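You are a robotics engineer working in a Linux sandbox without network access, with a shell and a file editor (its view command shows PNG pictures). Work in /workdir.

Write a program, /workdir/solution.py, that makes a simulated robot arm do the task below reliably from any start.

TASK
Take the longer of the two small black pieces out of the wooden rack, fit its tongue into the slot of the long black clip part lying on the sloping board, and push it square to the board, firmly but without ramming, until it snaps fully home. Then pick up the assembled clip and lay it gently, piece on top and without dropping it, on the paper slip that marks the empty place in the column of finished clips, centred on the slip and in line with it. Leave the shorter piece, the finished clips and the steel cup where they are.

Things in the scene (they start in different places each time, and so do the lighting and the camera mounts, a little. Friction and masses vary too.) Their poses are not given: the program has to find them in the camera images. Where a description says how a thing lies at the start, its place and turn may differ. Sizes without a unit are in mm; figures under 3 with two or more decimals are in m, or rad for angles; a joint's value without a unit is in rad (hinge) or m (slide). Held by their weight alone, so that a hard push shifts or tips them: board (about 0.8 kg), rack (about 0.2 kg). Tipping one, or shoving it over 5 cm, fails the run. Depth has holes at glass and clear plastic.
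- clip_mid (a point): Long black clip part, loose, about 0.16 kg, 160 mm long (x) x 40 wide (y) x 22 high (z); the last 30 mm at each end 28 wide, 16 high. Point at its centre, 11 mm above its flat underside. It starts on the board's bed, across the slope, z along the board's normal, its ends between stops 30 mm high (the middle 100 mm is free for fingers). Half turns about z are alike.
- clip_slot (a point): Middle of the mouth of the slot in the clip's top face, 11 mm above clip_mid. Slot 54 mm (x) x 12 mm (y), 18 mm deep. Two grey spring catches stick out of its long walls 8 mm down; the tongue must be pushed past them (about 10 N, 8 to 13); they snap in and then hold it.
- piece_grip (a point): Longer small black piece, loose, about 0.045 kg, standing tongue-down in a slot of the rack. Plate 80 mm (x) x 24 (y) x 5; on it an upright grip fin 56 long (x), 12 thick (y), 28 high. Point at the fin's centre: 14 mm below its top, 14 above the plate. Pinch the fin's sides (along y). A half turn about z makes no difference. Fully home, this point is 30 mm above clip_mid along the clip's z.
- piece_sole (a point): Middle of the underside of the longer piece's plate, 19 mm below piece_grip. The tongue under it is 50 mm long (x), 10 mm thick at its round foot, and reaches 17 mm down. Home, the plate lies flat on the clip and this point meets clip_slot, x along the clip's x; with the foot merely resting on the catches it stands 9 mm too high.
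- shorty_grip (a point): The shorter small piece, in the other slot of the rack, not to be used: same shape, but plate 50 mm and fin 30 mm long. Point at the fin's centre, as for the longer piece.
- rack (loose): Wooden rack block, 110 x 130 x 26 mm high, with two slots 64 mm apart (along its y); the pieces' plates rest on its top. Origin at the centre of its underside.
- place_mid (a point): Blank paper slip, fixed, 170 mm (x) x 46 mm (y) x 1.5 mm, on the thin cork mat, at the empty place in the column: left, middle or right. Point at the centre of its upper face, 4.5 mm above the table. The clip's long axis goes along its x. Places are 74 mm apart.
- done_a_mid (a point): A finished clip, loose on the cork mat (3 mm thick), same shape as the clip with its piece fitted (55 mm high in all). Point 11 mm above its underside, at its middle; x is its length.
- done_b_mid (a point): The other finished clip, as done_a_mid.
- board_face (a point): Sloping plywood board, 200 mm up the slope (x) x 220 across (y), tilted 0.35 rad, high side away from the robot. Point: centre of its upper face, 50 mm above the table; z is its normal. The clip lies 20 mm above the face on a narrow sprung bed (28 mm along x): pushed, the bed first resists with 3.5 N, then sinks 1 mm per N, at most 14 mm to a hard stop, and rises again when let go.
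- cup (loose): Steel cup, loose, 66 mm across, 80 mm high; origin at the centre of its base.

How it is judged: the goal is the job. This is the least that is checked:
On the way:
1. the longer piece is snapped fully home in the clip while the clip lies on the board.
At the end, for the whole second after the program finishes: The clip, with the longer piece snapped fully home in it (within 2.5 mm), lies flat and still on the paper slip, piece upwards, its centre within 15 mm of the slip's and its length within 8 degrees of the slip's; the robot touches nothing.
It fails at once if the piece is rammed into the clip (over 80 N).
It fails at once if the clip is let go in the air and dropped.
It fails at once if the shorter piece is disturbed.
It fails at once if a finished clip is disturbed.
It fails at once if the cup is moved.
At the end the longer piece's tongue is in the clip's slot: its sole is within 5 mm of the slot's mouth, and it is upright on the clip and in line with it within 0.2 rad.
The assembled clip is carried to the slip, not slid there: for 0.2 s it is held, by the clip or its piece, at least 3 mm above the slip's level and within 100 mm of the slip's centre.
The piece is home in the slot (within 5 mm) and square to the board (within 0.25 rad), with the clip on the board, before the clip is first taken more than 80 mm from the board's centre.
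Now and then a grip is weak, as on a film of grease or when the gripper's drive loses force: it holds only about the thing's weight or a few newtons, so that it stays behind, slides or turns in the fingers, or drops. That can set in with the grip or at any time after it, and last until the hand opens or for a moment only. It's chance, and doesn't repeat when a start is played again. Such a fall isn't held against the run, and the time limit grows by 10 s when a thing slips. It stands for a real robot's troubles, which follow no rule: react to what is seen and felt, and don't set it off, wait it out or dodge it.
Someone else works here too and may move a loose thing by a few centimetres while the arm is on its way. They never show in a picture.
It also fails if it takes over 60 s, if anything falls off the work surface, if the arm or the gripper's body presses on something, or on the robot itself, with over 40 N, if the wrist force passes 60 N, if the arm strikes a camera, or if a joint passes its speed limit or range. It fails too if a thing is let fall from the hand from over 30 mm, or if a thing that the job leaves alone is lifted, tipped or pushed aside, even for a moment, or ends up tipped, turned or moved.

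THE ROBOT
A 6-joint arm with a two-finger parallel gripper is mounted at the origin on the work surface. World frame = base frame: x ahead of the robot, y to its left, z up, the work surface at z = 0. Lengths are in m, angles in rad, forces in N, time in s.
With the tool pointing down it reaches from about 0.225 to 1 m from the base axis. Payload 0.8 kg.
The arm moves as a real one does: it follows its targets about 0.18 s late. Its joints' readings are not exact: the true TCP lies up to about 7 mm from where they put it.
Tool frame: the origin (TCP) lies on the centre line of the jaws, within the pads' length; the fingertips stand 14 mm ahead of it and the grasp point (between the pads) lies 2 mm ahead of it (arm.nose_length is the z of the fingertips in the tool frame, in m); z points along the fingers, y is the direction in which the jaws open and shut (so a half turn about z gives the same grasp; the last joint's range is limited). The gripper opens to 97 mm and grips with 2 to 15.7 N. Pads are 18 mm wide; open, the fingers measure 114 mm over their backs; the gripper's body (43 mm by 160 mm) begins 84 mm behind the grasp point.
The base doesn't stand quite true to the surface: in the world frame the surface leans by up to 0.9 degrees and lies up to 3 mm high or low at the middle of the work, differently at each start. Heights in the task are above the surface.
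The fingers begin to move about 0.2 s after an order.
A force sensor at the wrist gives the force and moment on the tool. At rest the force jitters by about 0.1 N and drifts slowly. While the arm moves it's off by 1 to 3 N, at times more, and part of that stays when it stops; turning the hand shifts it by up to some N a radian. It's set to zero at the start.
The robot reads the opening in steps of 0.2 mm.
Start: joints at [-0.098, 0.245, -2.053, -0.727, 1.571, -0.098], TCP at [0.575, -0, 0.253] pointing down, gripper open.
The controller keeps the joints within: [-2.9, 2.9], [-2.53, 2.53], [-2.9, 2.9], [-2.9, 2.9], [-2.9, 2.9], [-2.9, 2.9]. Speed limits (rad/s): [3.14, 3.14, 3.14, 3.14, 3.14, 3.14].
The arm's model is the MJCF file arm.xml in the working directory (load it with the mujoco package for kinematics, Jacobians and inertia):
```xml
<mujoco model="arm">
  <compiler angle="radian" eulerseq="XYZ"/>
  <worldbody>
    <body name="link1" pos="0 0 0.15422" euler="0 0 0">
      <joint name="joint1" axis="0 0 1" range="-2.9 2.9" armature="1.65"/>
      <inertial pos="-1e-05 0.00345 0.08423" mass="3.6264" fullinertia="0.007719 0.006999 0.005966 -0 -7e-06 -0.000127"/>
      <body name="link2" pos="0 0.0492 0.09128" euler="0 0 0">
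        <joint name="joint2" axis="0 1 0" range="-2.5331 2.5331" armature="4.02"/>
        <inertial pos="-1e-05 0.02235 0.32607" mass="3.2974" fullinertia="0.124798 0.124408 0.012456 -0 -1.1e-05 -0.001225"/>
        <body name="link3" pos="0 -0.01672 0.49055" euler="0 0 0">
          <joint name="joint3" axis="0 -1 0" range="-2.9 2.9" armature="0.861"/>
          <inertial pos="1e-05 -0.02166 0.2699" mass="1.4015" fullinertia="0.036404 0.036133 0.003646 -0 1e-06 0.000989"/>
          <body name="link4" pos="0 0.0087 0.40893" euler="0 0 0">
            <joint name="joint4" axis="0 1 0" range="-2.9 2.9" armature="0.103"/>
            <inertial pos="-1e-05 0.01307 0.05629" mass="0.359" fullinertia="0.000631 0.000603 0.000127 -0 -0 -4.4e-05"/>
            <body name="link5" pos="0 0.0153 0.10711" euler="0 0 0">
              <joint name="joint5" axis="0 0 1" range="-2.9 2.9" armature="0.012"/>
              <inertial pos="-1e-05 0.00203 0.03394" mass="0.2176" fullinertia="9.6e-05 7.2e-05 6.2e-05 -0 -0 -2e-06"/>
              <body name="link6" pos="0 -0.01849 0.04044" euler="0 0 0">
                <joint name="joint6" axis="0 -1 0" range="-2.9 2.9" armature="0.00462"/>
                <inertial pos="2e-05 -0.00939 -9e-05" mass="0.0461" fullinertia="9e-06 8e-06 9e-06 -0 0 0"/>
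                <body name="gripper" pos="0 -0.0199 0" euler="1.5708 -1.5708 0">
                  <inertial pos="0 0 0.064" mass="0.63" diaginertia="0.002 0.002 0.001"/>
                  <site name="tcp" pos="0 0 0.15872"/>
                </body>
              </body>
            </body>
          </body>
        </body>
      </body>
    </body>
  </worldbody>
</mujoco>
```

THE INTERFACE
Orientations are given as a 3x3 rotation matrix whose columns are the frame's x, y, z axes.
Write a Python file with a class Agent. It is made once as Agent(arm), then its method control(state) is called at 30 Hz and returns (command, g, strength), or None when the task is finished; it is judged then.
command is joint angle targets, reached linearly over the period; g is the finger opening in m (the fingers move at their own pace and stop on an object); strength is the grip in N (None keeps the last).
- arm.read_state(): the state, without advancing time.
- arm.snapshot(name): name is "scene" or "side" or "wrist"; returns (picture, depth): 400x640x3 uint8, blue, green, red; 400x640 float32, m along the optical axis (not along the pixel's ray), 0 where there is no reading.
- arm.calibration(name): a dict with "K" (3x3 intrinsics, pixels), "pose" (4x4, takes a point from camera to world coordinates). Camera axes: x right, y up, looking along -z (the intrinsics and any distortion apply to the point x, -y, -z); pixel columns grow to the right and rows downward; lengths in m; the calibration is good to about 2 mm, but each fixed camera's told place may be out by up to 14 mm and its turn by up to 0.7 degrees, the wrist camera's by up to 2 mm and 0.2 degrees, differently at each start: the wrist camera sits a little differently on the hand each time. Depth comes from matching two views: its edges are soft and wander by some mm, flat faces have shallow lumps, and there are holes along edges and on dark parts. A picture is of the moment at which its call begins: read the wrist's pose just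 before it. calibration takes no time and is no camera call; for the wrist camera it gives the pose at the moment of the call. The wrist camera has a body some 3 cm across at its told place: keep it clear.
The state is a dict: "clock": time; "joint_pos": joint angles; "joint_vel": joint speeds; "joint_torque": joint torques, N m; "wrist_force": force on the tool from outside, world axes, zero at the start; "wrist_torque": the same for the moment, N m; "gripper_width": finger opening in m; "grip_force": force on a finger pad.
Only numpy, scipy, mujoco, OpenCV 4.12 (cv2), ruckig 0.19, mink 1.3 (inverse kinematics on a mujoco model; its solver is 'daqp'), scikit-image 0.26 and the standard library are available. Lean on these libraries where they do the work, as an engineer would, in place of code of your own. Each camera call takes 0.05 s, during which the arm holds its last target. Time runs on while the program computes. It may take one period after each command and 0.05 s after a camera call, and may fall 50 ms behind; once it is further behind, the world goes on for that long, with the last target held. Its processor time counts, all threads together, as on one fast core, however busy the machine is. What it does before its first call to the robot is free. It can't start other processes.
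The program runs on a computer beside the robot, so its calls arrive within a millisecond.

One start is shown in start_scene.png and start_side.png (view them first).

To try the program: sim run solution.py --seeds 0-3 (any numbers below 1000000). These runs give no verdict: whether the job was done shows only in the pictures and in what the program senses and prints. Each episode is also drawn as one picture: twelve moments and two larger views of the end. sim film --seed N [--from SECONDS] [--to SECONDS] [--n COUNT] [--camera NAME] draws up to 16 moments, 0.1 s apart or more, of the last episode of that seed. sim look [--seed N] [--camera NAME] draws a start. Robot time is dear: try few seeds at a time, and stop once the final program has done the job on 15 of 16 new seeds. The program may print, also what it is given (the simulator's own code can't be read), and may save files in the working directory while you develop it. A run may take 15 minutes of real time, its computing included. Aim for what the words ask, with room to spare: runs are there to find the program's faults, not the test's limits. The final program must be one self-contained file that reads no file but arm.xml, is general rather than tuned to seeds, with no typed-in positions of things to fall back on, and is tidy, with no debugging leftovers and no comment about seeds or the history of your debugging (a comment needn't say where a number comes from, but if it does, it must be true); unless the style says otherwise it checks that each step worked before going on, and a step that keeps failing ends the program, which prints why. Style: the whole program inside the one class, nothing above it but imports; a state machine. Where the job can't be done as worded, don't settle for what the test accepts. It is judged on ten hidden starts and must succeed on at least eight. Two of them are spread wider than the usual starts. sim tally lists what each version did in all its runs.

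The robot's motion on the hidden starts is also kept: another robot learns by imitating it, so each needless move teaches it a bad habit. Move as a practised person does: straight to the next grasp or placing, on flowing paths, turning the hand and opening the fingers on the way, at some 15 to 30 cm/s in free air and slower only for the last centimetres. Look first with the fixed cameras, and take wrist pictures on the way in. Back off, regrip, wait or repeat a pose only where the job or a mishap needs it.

View /workdir/start_scene.png

View /workdir/start_side.png

```bash
cd /workdir; ls -la; sim --help; cat arm.xml | head -5; nproc; python -V
```

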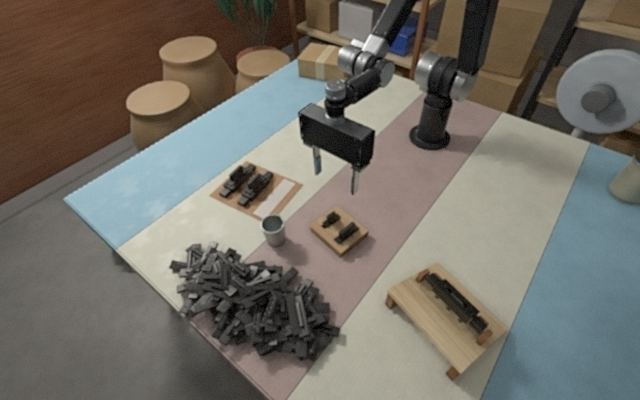

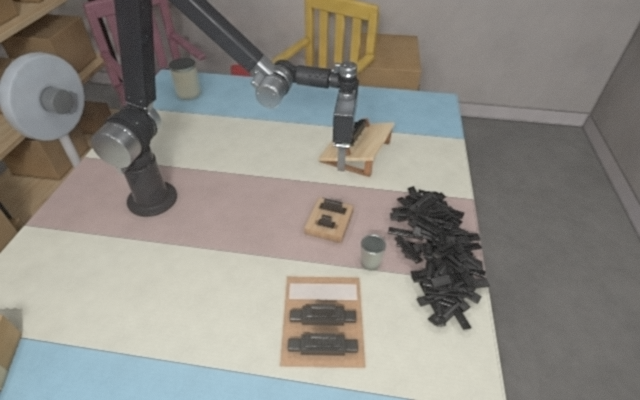

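```text
total 668
drwxr-xr-x  3 agent agent   4096 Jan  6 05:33 .
drwxr-xr-x 23 root  root    4096 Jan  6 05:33 ..
-rw-r--r--  1 agent agent   2066 Jan  1  1970 arm.xml
drwxr-xr-x  2 agent agent   4096 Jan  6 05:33 pics
-rw-r--r--  1 agent agent 359894 Jan  1  1970 start_scene.png
-rw-r--r--  1 agent agent 304417 Jan  1  1970 start_side.png
usage: sim [-h] {run,look,film,tally} ...

positional arguments:
  {run,look,film,tally}

options:
  -h, --help            show this help message and exit
<mujoco model="arm">
  <compiler angle="radian" eulerseq="XYZ"/>
  <worldbody>
    <body name="link1" pos="0 0 0.15422" euler="0 0 0">
      <joint name="joint1" axis="0 0 1" range="-2.9 2.9" armature="1.65"/>
4
Python 3.13.15
```

```bash
cd /workdir; for c in run look film tally; do sim $c --help; done; ls pics; python -c "import matplotlib; print(matplotlib.__version__)"; pip list 2>/dev/null
```

```text
usage: sim run [-h] [--seeds SEEDS] [--film] program

positional arguments:
  program

options:
  -h, --help     show this help message and exit
  --seeds SEEDS
  --film
usage: sim look [-h] [--seed SEED] [--camera CAMERA]

options:
  -h, --help       show this help message and exit
  --seed SEED
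  --camera CAMERA
usage: sim film [-h] [--seed SEED] [--from START] [--to STOP] [--n N]
                [--camera CAMERA]

options:
  -h, --help       show this help message and exit
  --seed SEED
  --from START
  --to STOP
  --n N
  --camera CAMERA
usage: sim tally [-h] [program]

positional arguments:
  program

options:
  -h, --help  show this help message and exit
Traceback (most recent call last):
  File "<string>", line 1, in <module>
    import matplotlib; print(matplotlib.__version__)
    ^^^^^^^^^^^^^^^^^
ModuleNotFoundError: No module named 'matplotlib'
```

```bash
cd /workdir; mkdir -p data; cat > cap.py <<'E'
import numpy as np, pickle, time, os
class Agent:
    def __init__(s, arm):
        s.arm=arm
    def control(s, st):
        d={'st':st}
        print(st, [a for a in dir(s.arm) if not a.startswith('_')], s.arm.nose_length)
        for n in ('scene','side','wrist'):
            c=s.arm.calibration(n); p,z=s.arm.snapshot(n); d[n]=(p,z,c)
            print(n,c)
        pickle.dump(d,open('data/start_%d.pkl'%time.time_ns(),'wb'))
        return None
E
time sim run cap.py --seeds 0-5; ls data pics
```

```text
seed 0: ran (1.45 s)
  peaks (forces smoothed over 0.04 s; joint_speed as a share of its limit): {'wrist_N': 0.01, 'joint_speed': 0.0}
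  printed:
    {'clock': 0.0, 'joint_pos': array([-0.09841308,  0.24578642, -2.05320338, -0.72614629,  1.57080271,
           -0.09845397]), 'joint_vel': array([ 5.06637476e-04, -5.34500461e-05, -1.46238483e-03,  2.12805504e-03,
            1.02800850e-04,  5.93221734e-05]), 'joint_torque': array([-1.02073882e-01, -1.84934087e+01,  8.05588822e+00, -1.51660029e+00,
           -5.64706491e-03,  7.50129937e-03]), 'wrist_force': array([0., 0., 0.]), 'wrist_torque': array([-3.26394619e-05, -4.59247656e-04,  2.77803683e-04]), 'grip_force': 0.0, 'gripper_width': 0.096489} ['IKError', 'calibration', 'nose_length', 'read_state', 'snapshot'] 0.014
    scene {'K': array([[340.95791965,   0.        , 326.08049914],
           [  0.        , 340.95791965, 200.18336642],
           [  0.        ,   0.        ,   1.        ]]), 'pose': array([[-0.62400331, -0.59766684,  0.50340263,  1.00485299],
           [ 0.7811516 , -0.49403764,  0.38174466,  0.32498877],
           [ 0.02054372,  0.63144371,  0.77514954,  0.82759404],
           [ 0.        ,  0.        ,  0.        ,  1.        ]])}
    side {'K': array([[416.8703551 ,   0.        , 316.96399865],
           [  0.        , 416.8703551 , 205.31915157],
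           [  0.        ,   0.        ,   1.        ]]), 'pose': array([[ 0.99313951, -0.08304001,  0.08233026,  0.62832468],
           [ 0.11692587,  0.69616078, -0.70829973, -0.86069848],
           [ 0.00150212,  0.71306699,  0.7010943 ,  0.87768246],
           [ 0.        ,  0.        ,  0.        ,  1.        ]])}
    wrist {'K': array([[360.90586219,   0.        , 318.44067974],
           [  0.        , 360.90586219, 203.47164713],
           [  0.        ,   0.        ,   1.        ]]), 'pose': array([[ 0.00126211,  0.96613299,  0.25804155,  0.64399883],
           [-0.99999652,  0.00181734, -0.00191319, -0.0046465 ],
           [-0.00231734, -0.25803824,  0.96613192,  0.39042547],
           [ 0.        ,  0.        ,  0.        ,  1.        ]])}
seed 1: ran (1.45 s)
  peaks (forces smoothed over 0.04 s; joint_speed as a share of its limit): {'wrist_N': 0.02, 'joint_speed': 0.0}
  printed:
    {'clock': 0.0, 'joint_pos': array([-0.09839463,  0.24580261, -2.05324001, -0.72617444,  1.57080204,
           -0.09838742]), 'joint_vel': array([-5.16853324e-05,  1.11967532e-04, -7.33053131e-04, -8.16749560e-04,
            7.97425323e-04,  8.45054618e-04]), 'joint_torque': array([ 6.49651271e-03, -1.82807164e+01,  8.13226202e+00, -1.51763448e+00,
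            2.08406701e-02,  1.74025659e-02]), 'wrist_force': array([0., 0., 0.]), 'wrist_torque': array([0.00532294, 0.00354842, 0.00200574]), 'grip_force': 0.0, 'gripper_width': 0.096489} ['IKError', 'calibration', 'nose_length', 'read_state', 'snapshot'] 0.014
    scene {'K': array([[340.95791965,   0.        , 326.08049914],
           [  0.        , 340.95791965, 200.18336642],
           [  0.        ,   0.        ,   1.        ]]), 'pose': array([[-0.59272076, -0.60850983,  0.52763423,  1.02047446],
           [ 0.80527399, -0.45969528,  0.37445166,  0.313442  ],
           [ 0.01469345,  0.6468354 ,  0.76248808,  0.76941157],
           [ 0.        ,  0.        ,  0.        ,  1.        ]])}
    side {'K': array([[416.8703551 ,   0.        , 316.96399865],
           [  0.        , 416.8703551 , 205.31915157],
           [  0.        ,   0.        ,   1.        ]]), 'pose': array([[ 0.99542646, -0.03883143,  0.08728277,  0.63903008],
           [ 0.0885616 ,  0.71767646, -0.69072233, -0.83910742],
           [-0.03581905,  0.69529319,  0.71783311,  0.89641141],
           [ 0.        ,  0.        ,  0.        ,  1.        ]])}
    wrist {'K': array([[360.90586219,   0.        , 318.44067974],
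           [  0.        , 360.90586219, 203.47164713],
           [  0.        ,   0.        ,   1.        ]]), 'pose': array([[ 0.00125558,  0.96613496,  0.25803423,  0.64399737],
           [-0.99999655,  0.00180861, -0.00190588, -0.0046513 ],
           [-0.00230802, -0.25803095,  0.96613389,  0.39042903],
           [ 0.        ,  0.        ,  0.        ,  1.        ]])}
seed 2: ran (1.45 s)
  peaks (forces smoothed over 0.04 s; joint_speed as a share of its limit): {'wrist_N': 0.01, 'joint_speed': 0.0}
  printed:
    {'clock': 0.0, 'joint_pos': array([-0.09835295,  0.24581211, -2.0532212 , -0.72614865,  1.57078489,
           -0.09836739]), 'joint_vel': array([-4.58105418e-05, -2.20570706e-04,  3.47345794e-04,  9.32506010e-04,
            5.45061048e-04, -8.77134787e-04]), 'joint_torque': array([-1.25156993e-01, -1.37502586e+01,  8.03838993e+00, -1.51563204e+00,
           -5.30142499e-03, -1.34422583e-02]), 'wrist_force': array([0., 0., 0.]), 'wrist_torque': array([-8.17131909e-05,  7.73307103e-04,  5.83145823e-04]), 'grip_force': 0.0, 'gripper_width': 0.096489} ['IKError', 'calibration', 'nose_length', 'read_state', 'snapshot'] 0.014
    scene {'K': array([[340.95791965,   0.        , 326.08049914],
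           [  0.        , 340.95791965, 200.18336642],
           [  0.        ,   0.        ,   1.        ]]), 'pose': array([[-0.62164594, -0.60371359,  0.49908539,  1.01925505],
           [ 0.78328854, -0.47592525,  0.39994277,  0.33614016],
           [-0.00392355,  0.63955067,  0.76873894,  0.80446974],
           [ 0.        ,  0.        ,  0.        ,  1.        ]])}
    side {'K': array([[416.8703551 ,   0.        , 316.96399865],
           [  0.        , 416.8703551 , 205.31915157],
           [  0.        ,   0.        ,   1.        ]]), 'pose': array([[ 0.99429127, -0.08949566,  0.05809811,  0.6239614 ],
           [ 0.10496372,  0.72257718, -0.68327508, -0.84051728],
           [ 0.01916979,  0.68547265,  0.72784598,  0.91178867],
           [ 0.        ,  0.        ,  0.        ,  1.        ]])}
    wrist {'K': array([[360.90586219,   0.        , 318.44067974],
           [  0.        , 360.90586219, 203.47164713],
           [  0.        ,   0.        ,   1.        ]]), 'pose': array([[ 0.00126396,  0.9661329 ,  0.25804189,  0.64400028],
           [-0.99999651,  0.00181973, -0.00191499, -0.0046462 ],
           [-0.0023197 , -0.25803857,  0.96613183,  0.39042368],
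           [ 0.        ,  0.        ,  0.        ,  1.        ]])}
seed 3: ran (1.45 s)
  peaks (forces smoothed over 0.04 s; joint_speed as a share of its limit): {'wrist_N': 0.01, 'joint_speed': 0.0}
  printed:
    {'clock': 0.0, 'joint_pos': array([-0.09838428,  0.24581499, -2.0532239 , -0.72615028,  1.57084231,
           -0.09840071]), 'joint_vel': array([-0.00043257,  0.00050668,  0.00014853, -0.00010725, -0.00040546,
           -0.00050119]), 'joint_torque': array([-3.14747150e-02, -1.39821712e+01,  7.94185471e+00, -1.48917359e+00,
            6.37793114e-03, -2.66609043e-03]), 'wrist_force': array([0., 0., 0.]), 'wrist_torque': array([-0.00419046,  0.00065634,  0.00319449]), 'grip_force': 0.0, 'gripper_width': 0.096489} ['IKError', 'calibration', 'nose_length', 'read_state', 'snapshot'] 0.014
    scene {'K': array([[340.95791965,   0.        , 326.08049914],
           [  0.        , 340.95791965, 200.18336642],
           [  0.        ,   0.        ,   1.        ]]), 'pose': array([[-0.61609182, -0.61639716,  0.49039312,  1.01122176],
           [ 0.78754535, -0.47077893,  0.3976676 ,  0.32737981],
           [-0.01425443,  0.63120657,  0.77548377,  0.80811987],
           [ 0.        ,  0.        ,  0.        ,  1.        ]])}
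    side {'K': array([[416.8703551 ,   0.        , 316.96399865],
           [  0.        , 416.8703551 , 205.31915157],
           [  0.        ,   0.        ,   1.        ]]), 'pose': array([[ 0.99390925, -0.09367082,  0.05805333,  0.59430535],
           [ 0.10774477,  0.71536587, -0.69039317, -0.82563486],
           [ 0.02314032,  0.6924431 ,  0.7211013 ,  0.88160672],
           [ 0.        ,  0.        ,  0.        ,  1.        ]])}
    wrist {'K': array([[360.90586219,   0.        , 318.44067974],
           [  0.        , 360.90586219, 203.47164713],
           [  0.        ,   0.        ,   1.        ]]), 'pose': array([[ 0.00125632,  0.96613612,  0.25802988,  0.64400802],
           [-0.99999653,  0.00181079, -0.00191122, -0.00465158],
           [-0.00231374, -0.25802658,  0.96613505,  0.39043078],
           [ 0.        ,  0.        ,  0.        ,  1.        ]])}
seed 4: ran (1.45 s)
  peaks (forces smoothed over 0.04 s; joint_speed as a share of its limit): {'wrist_N': 0.02, 'joint_speed': 0.0}
  printed:
    {'clock': 0.0, 'joint_pos': array([-0.09839089,  0.24580584, -2.05323074, -0.72613469,  1.57080582,
           -0.09840238]), 'joint_vel': array([-0.00010566,  0.00029481, -0.00013954, -0.0013794 , -0.00079724,
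            0.00026858]), 'joint_torque': array([ 3.20164780e-02, -1.36014578e+01,  8.09584238e+00, -1.51172987e+00,
           -1.37296199e-02, -1.02436530e-02]), 'wrist_force': array([0., 0., 0.]), 'wrist_torque': array([ 0.00074335, -0.00139032,  0.00650602]), 'grip_force': 0.0, 'gripper_width': 0.096489} ['IKError', 'calibration', 'nose_length', 'read_state', 'snapshot'] 0.014
    scene {'K': array([[340.95791965,   0.        , 326.08049914],
           [  0.        , 340.95791965, 200.18336642],
           [  0.        ,   0.        ,   1.        ]]), 'pose': array([[-5.97283546e-01, -5.96954662e-01,  5.35628134e-01,
             1.02703638e+00],
           [ 8.02030111e-01, -4.44776385e-01,  3.98649807e-01,
             3.55649365e-01],
           [ 2.58884137e-04,  6.67696862e-01,  7.44433230e-01,
             8.05664920e-01],
           [ 0.00000000e+00,  0.00000000e+00,  0.00000000e+00,
             1.00000000e+00]])}
    side {'K': array([[416.8703551 ,   0.        , 316.96399865],
           [  0.        , 416.8703551 , 205.31915157],
           [  0.        ,   0.        ,   1.        ]]), 'pose': array([[ 0.9863893 , -0.10856055,  0.12349398,  0.65121734],
           [ 0.16401192,  0.70292396, -0.69209681, -0.86732123],
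           [-0.01167246,  0.70293137,  0.71116189,  0.91606463],
           [ 0.        ,  0.        ,  0.        ,  1.        ]])}
    wrist {'K': array([[360.90586219,   0.        , 318.44067974],
           [  0.        , 360.90586219, 203.47164713],
           [  0.        ,   0.        ,   1.        ]]), 'pose': array([[ 0.00125332,  0.96613429,  0.25803676,  0.64399746],
           [-0.99999655,  0.00180615, -0.00190545, -0.00465294],
           [-0.00230698, -0.25803348,  0.96613322,  0.39042743],
           [ 0.        ,  0.        ,  0.        ,  1.        ]])}
seed 5: ran (1.45 s)
  peaks (forces smoothed over 0.04 s; joint_speed as a share of its limit): {'wrist_N': 0.02, 'joint_speed': 0.0}
  printed:
    {'clock': 0.0, 'joint_pos': array([-0.0983723 ,  0.24578356, -2.05323619, -0.72619074,  1.57082383,
           -0.09843394]), 'joint_vel': array([ 0.00028379,  0.0008834 , -0.00052586,  0.00032475,  0.00043311,
            0.00010433]), 'joint_torque': array([-1.70612660e-01, -1.85725795e+01,  8.03473543e+00, -1.50071172e+00,
           -2.83248038e-02,  8.73985649e-03]), 'wrist_force': array([0., 0., 0.]), 'wrist_torque': array([-0.00626133, -0.00220218, -0.00053418]), 'grip_force': 0.0, 'gripper_width': 0.096489} ['IKError', 'calibration', 'nose_length', 'read_state', 'snapshot'] 0.014
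    scene {'K': array([[340.95791965,   0.        , 326.08049914],
           [  0.        , 340.95791965, 200.18336642],
           [  0.        ,   0.        ,   1.        ]]), 'pose': array([[-0.64631783, -0.57779931,  0.49841871,  1.01500378],
           [ 0.76266834, -0.51028446,  0.39742517,  0.31434569],
           [ 0.02470333,  0.63699115,  0.77047519,  0.80817205],
           [ 0.        ,  0.        ,  0.        ,  1.        ]])}
    side {'K': array([[416.8703551 ,   0.        , 316.96399865],
           [  0.        , 416.8703551 , 205.31915157],
           [  0.        ,   0.        ,   1.        ]]), 'pose': array([[ 0.99604508, -0.05062293,  0.0730172 ,  0.60676438],
           [ 0.08758457,  0.69759679, -0.7111172 , -0.85555693],
           [-0.01493773,  0.71469997,  0.69927164,  0.89582341],
           [ 0.        ,  0.        ,  0.        ,  1.        ]])}
    wrist {'K': array([[360.90586219,   0.        , 318.44067974],
           [  0.        , 360.90586219, 203.47164713],
           [  0.        ,   0.        ,   1.        ]]), 'pose': array([[ 0.00126664,  0.96613325,  0.25804057,  0.64399963],
           [-0.9999965 ,  0.00182268, -0.00191565, -0.00464407],
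           [-0.0023211 , -0.25803724,  0.96613218,  0.39042473],
           [ 0.        ,  0.        ,  0.        ,  1.        ]])}
6 run
data:
start_1799213622837152275.pkl
start_1799213622853348899.pkl
start_1799213622867849091.pkl
start_1799213622887194049.pkl
start_1799213624676498196.pkl
start_1799213624772670679.pkl

pics:

real	0m4.540s
user	0m0.015s
sys	0m0.008s
```

```bash
cd /workdir; cat > v.py <<'E'
import pickle,glob,cv2,numpy as np
fs=sorted(glob.glob('data/start_*.pkl'))
for n in ('scene','side','wrist'):
    ims=[pickle.load(open(f,'rb'))[n][0] for f in fs]
    cv2.imwrite(f'pics/all_{n}.png',np.vstack([np.hstack(ims[:3]),np.hstack(ims[3:6])]))
def cloud(p,z,c):
    K=c['K'];T=c['pose'];v,u=np.mgrid[:400,:640]
    P=np.stack([(u-K[0,2])/K[0,0]*z,-(v-K[1,2])/K[1,1]*z,-z],-1)
    return P@T[:3,:3].T+T[:3,3]
d=pickle.load(open(fs[0],'rb'));rows=[]
for n in ('scene','side','wrist'):
    P=cloud(*d[n]);h=cv2.applyColorMap(np.clip((P[...,2]+.02)/.14*255,0,255).astype('u1'),cv2.COLORMAP_TURBO);h[d[n][1]==0]=0
    rows.append(np.hstack([d[n][0],h]))
cv2.imwrite('pics/h.png',cv2.resize(np.vstack(rows),None,fx=1.4,fy=1.4))
E
python v.py
```

View /workdir/pics/all_scene.png

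View /workdir/pics/all_side.png

View /workdir/pics/all_wrist.png

View /workdir/pics/h.png

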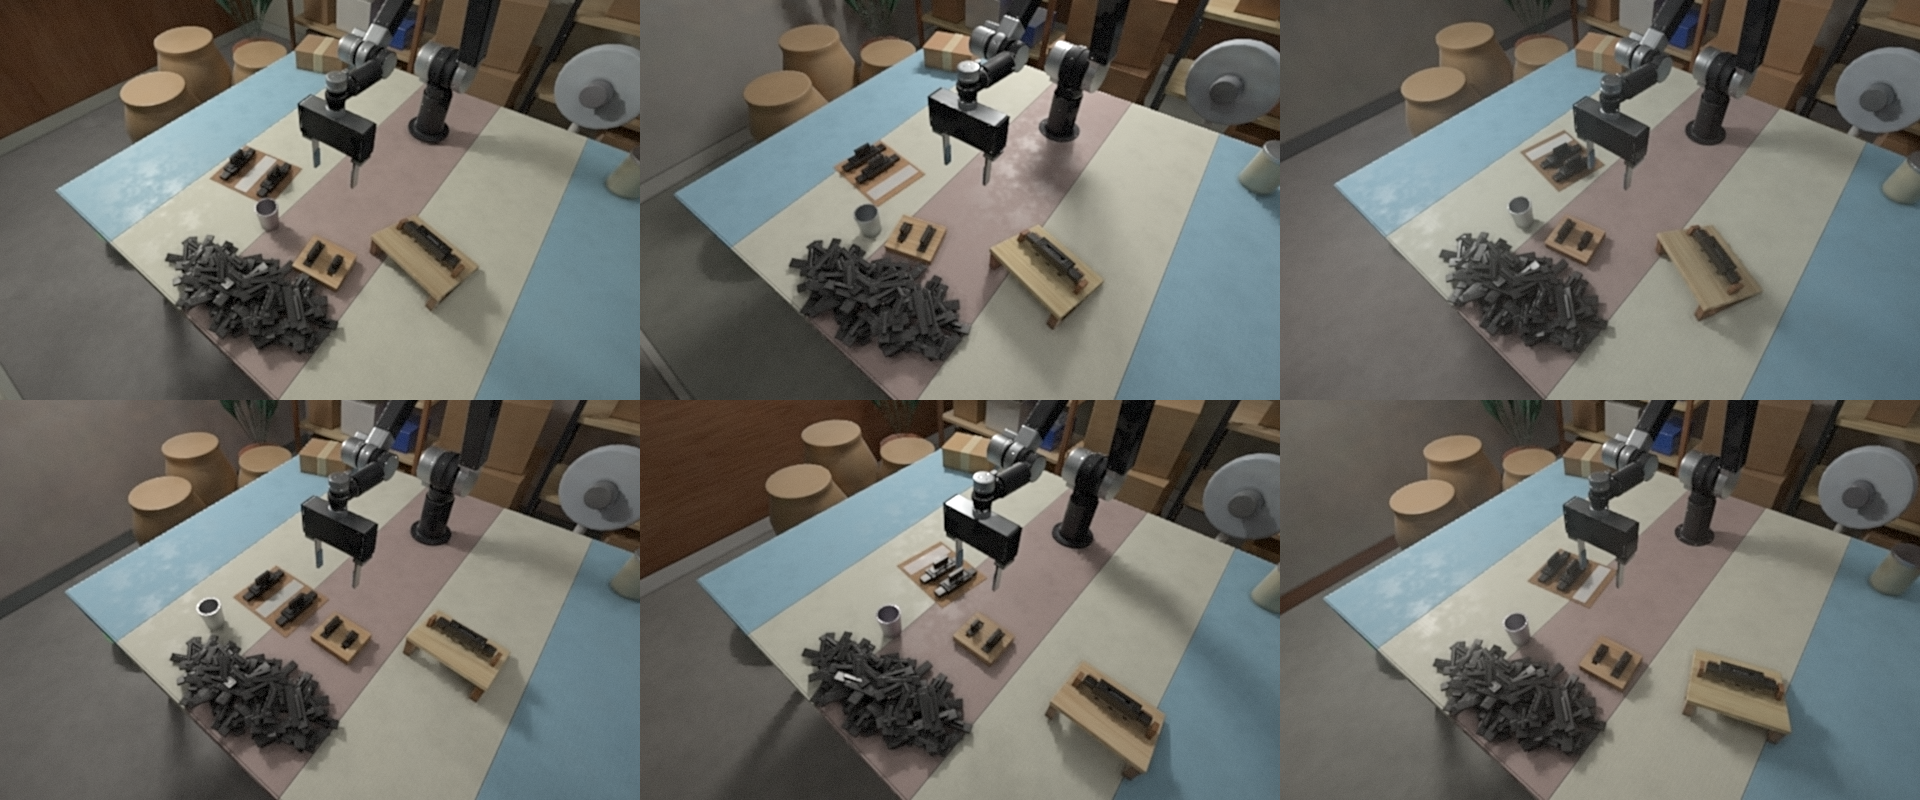

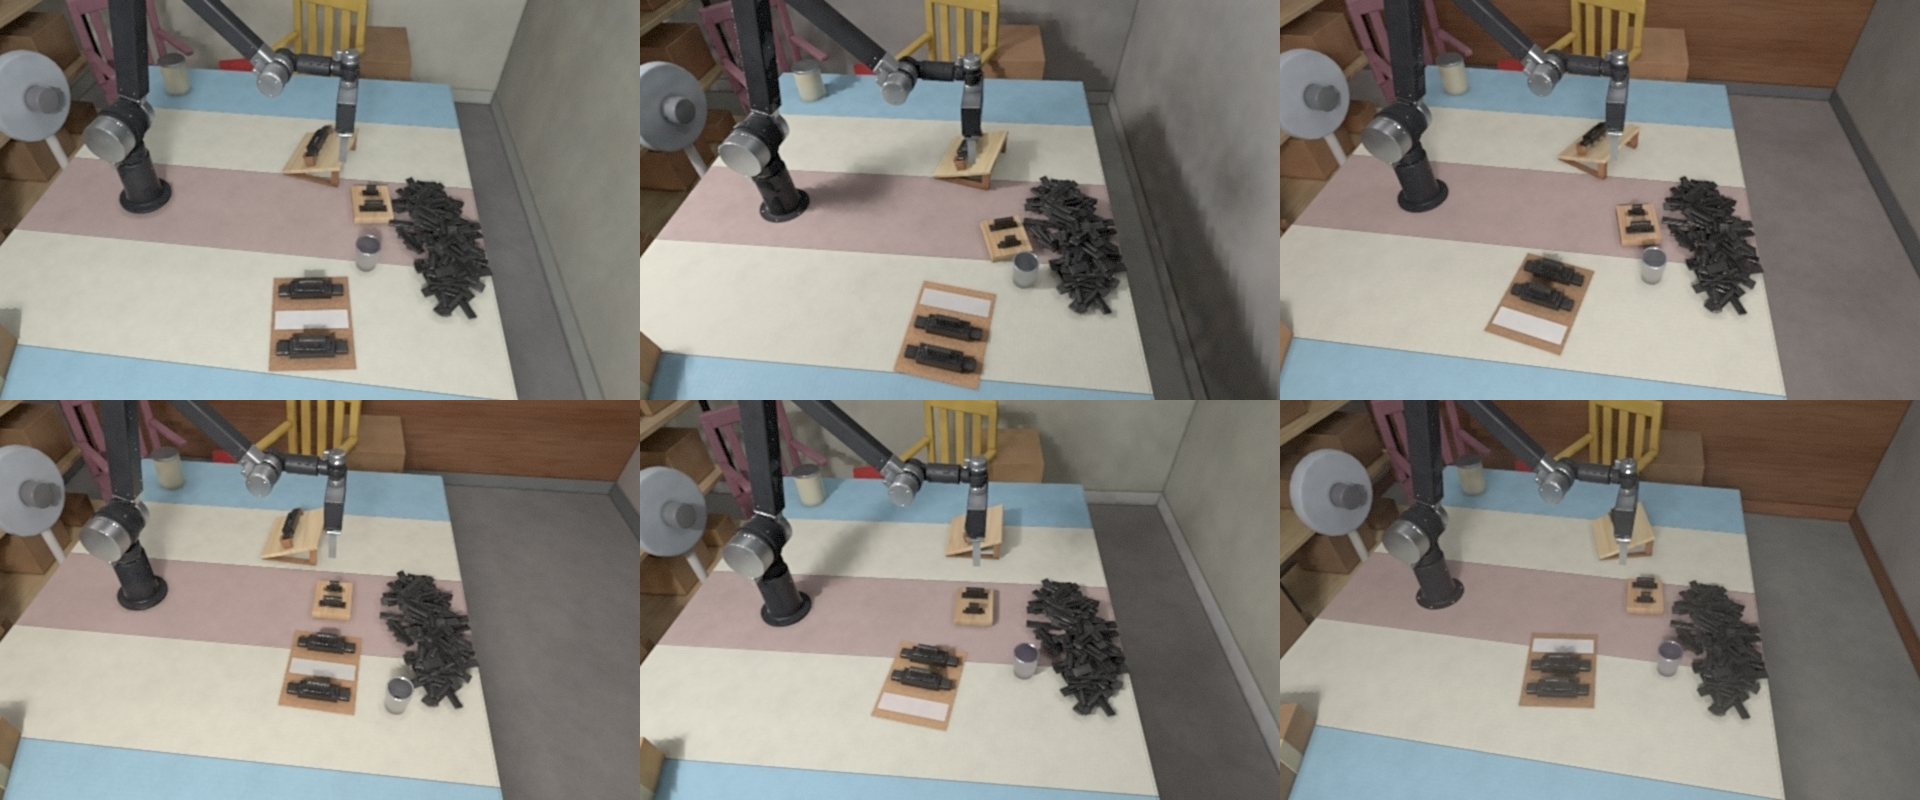

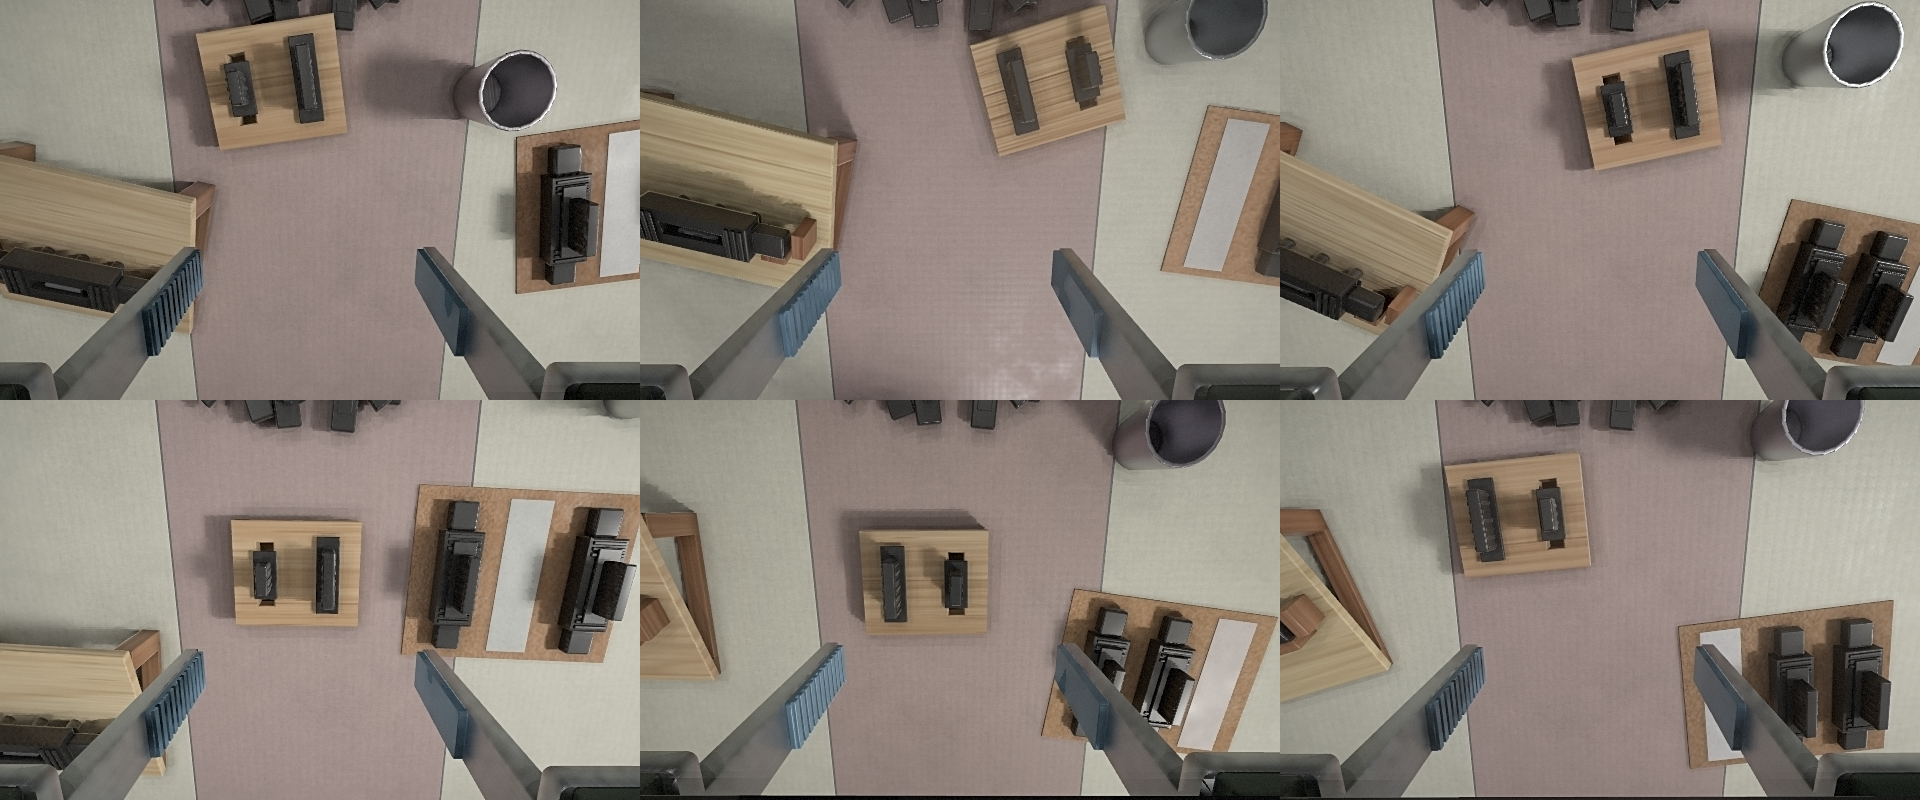

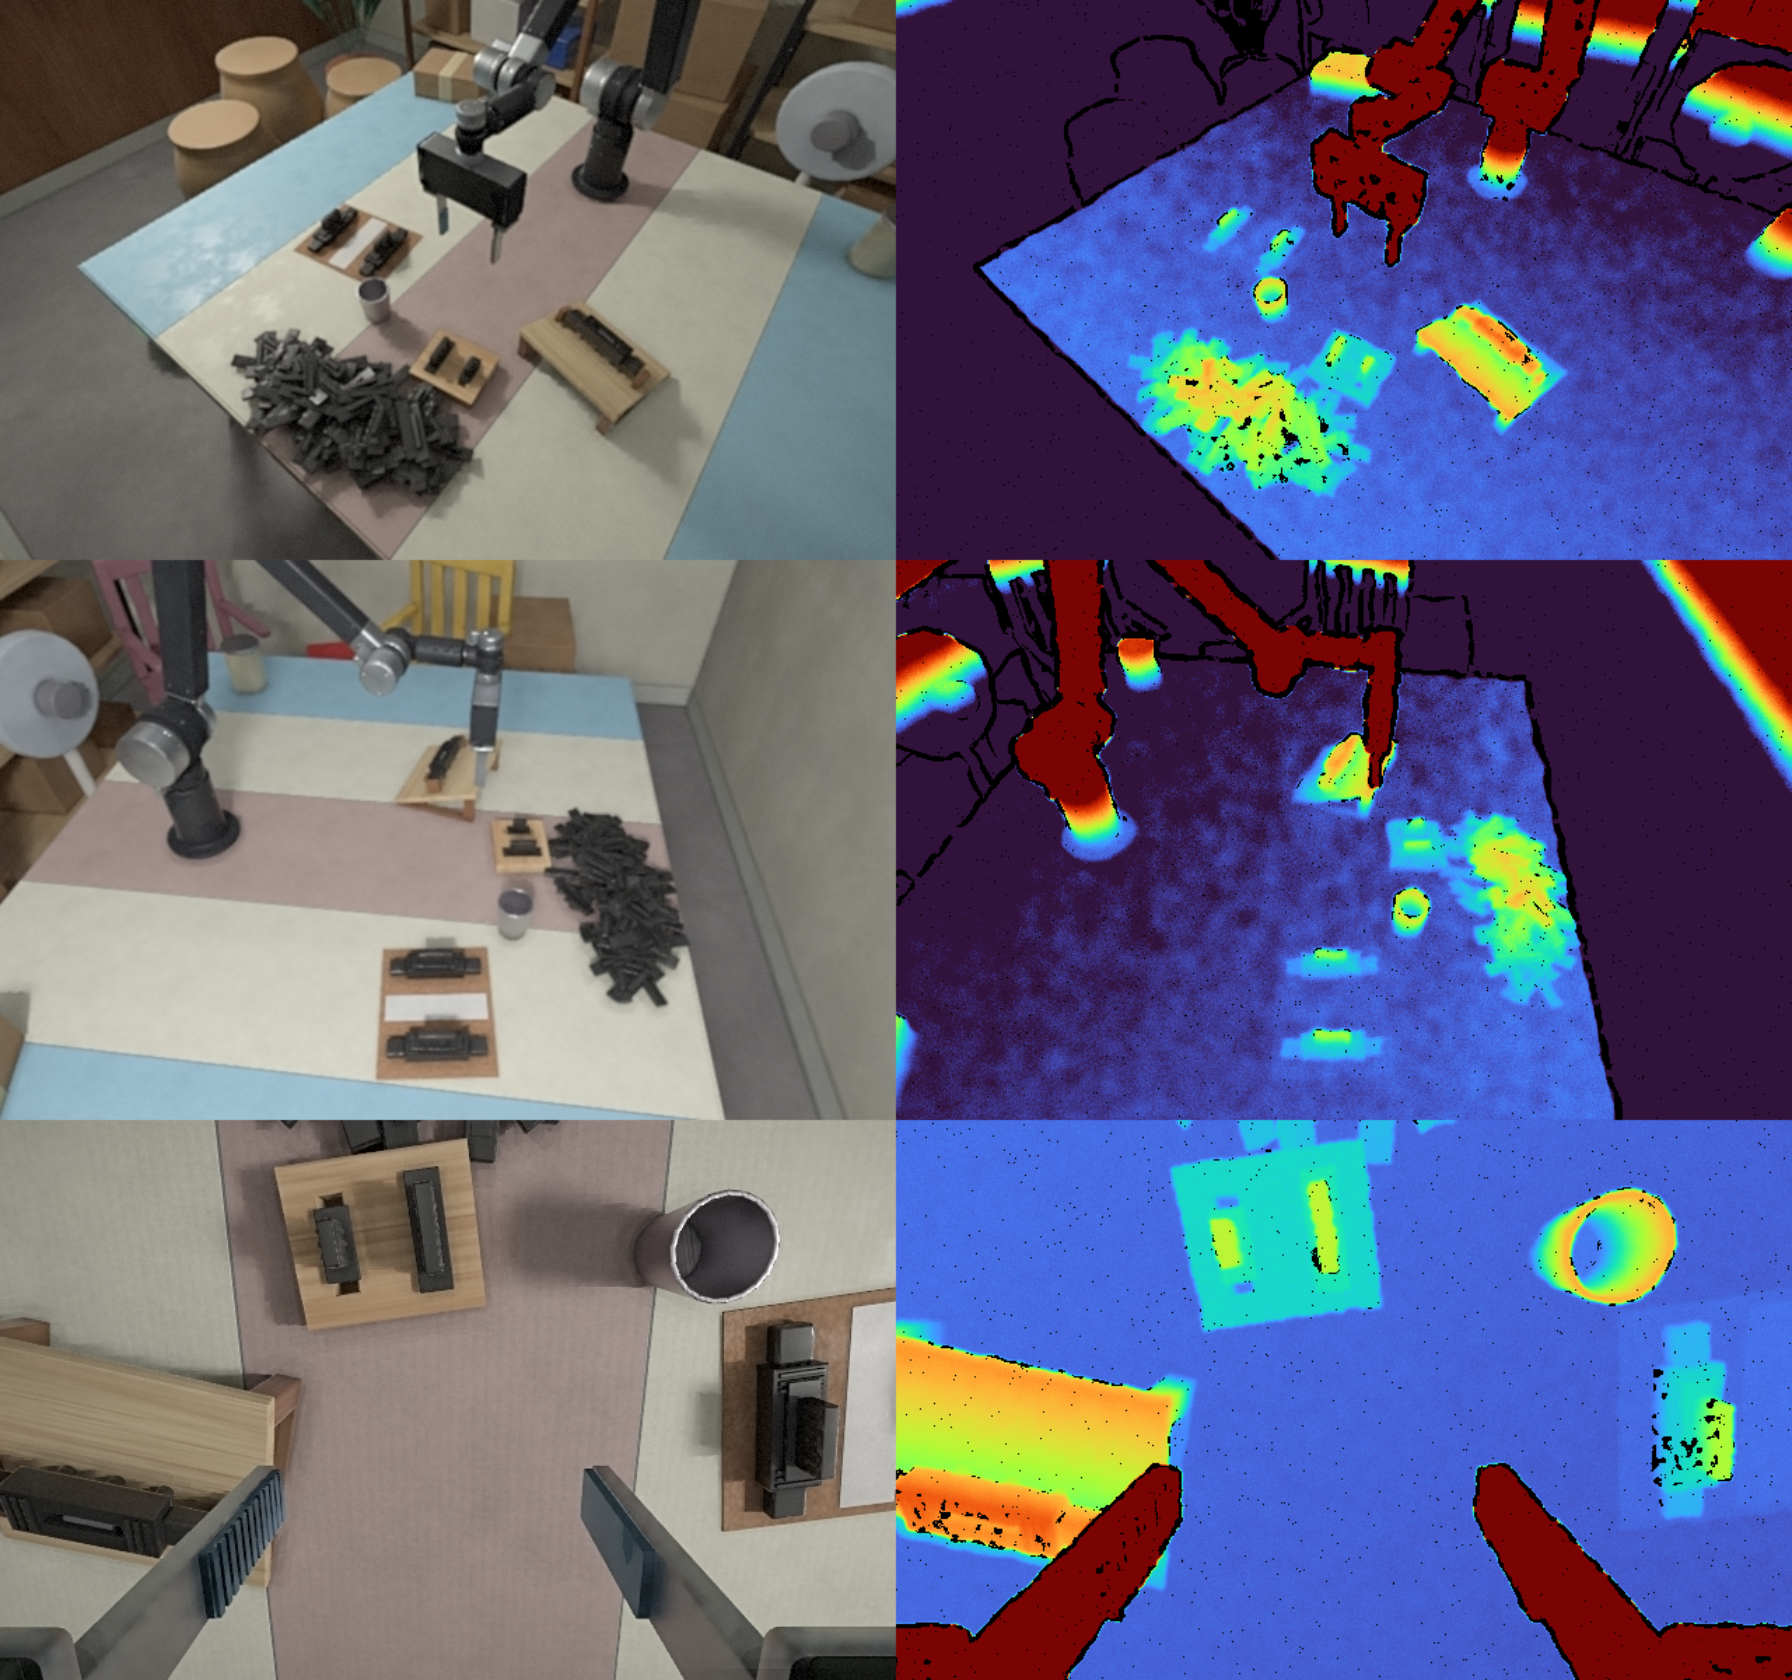

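```bash
cd /workdir; cat > v2.py <<'E'
import pickle,glob,cv2,numpy as np
fs=sorted(glob.glob('data/start_*.pkl'))
rows=[]
for f in (fs[1],fs[4]):
  d=pickle.load(open(f,'rb'))
  r=[]
  for n in ('scene','side','wrist'):
    p=d[n][0].astype('f4')
    w=(p[...,2]-p[...,0])/(p.sum(-1)+20)
    r.append(cv2.applyColorMap(np.clip((w+.1)/.45*255,0,255).astype('u1'),cv2.COLORMAP_TURBO))
  rows.append(np.hstack(r))
  r=[]
  for n in ('scene','side','wrist'):
    p=d[n][0].astype('f4')
    w=(p[...,1]-p[...,0])/(p.sum(-1)+20)
    r.append(cv2.applyColorMap(np.clip((w+.05)/.25*255,0,255).astype('u1'),cv2.COLORMAP_TURBO))
  rows.append(np.hstack(r))
cv2.imwrite('pics/c.png',np.vstack(rows))
a=pickle.load(open(fs[1],'rb'))['wrist'][0][0:200,300:540]
b=pickle.load(open(fs[1],'rb'))['wrist'][0][100:300,0:240]
cv2.imwrite('pics/z.png',cv2.resize(np.hstack([a,b]),None,fx=4,fy=4,interpolation=cv2.INTER_NEAREST))
import mujoco
m=mujoco.MjModel.from_xml_path('arm.xml');dd=mujoco.MjData(m)
for f in fs[:2]:
  d=pickle.load(open(f,'rb'));dd.qpos[:]=d['st']['joint_pos'];mujoco.mj_kinematics(m,dd)
  T=np.eye(4);T[:3,:3]=dd.site_xmat[0].reshape(3,3);T[:3,3]=dd.site_xpos[0]
  np.set_printoptions(precision=4,suppress=True);print(T);print(np.linalg.inv(T)@d['wrist'][2]['pose'])
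E
python v2.py
```

View /workdir/pics/c.png

View /workdir/pics/z.png

```text
[[ 1.      0.     -0.0021  0.5745]
 [ 0.     -1.      0.0003  0.0001]
 [-0.0021 -0.0003 -1.      0.2517]
 [ 0.      0.      0.      1.    ]]
[[ 0.0012  0.9667  0.256   0.0692]
 [ 1.     -0.0017  0.0017  0.0047]
 [ 0.0021  0.256  -0.9667 -0.1389]
 [ 0.      0.      0.      1.    ]]
[[ 1.     -0.     -0.0021  0.5745]
 [-0.     -1.      0.0002  0.    ]
 [-0.0021 -0.0002 -1.      0.2517]
 [ 0.      0.      0.      1.    ]]
[[ 0.0013  0.9667  0.256   0.0692]
 [ 1.     -0.0018  0.0017  0.0047]
 [ 0.0021  0.256  -0.9667 -0.1389]
 [ 0.      0.      0.      1.    ]]
```

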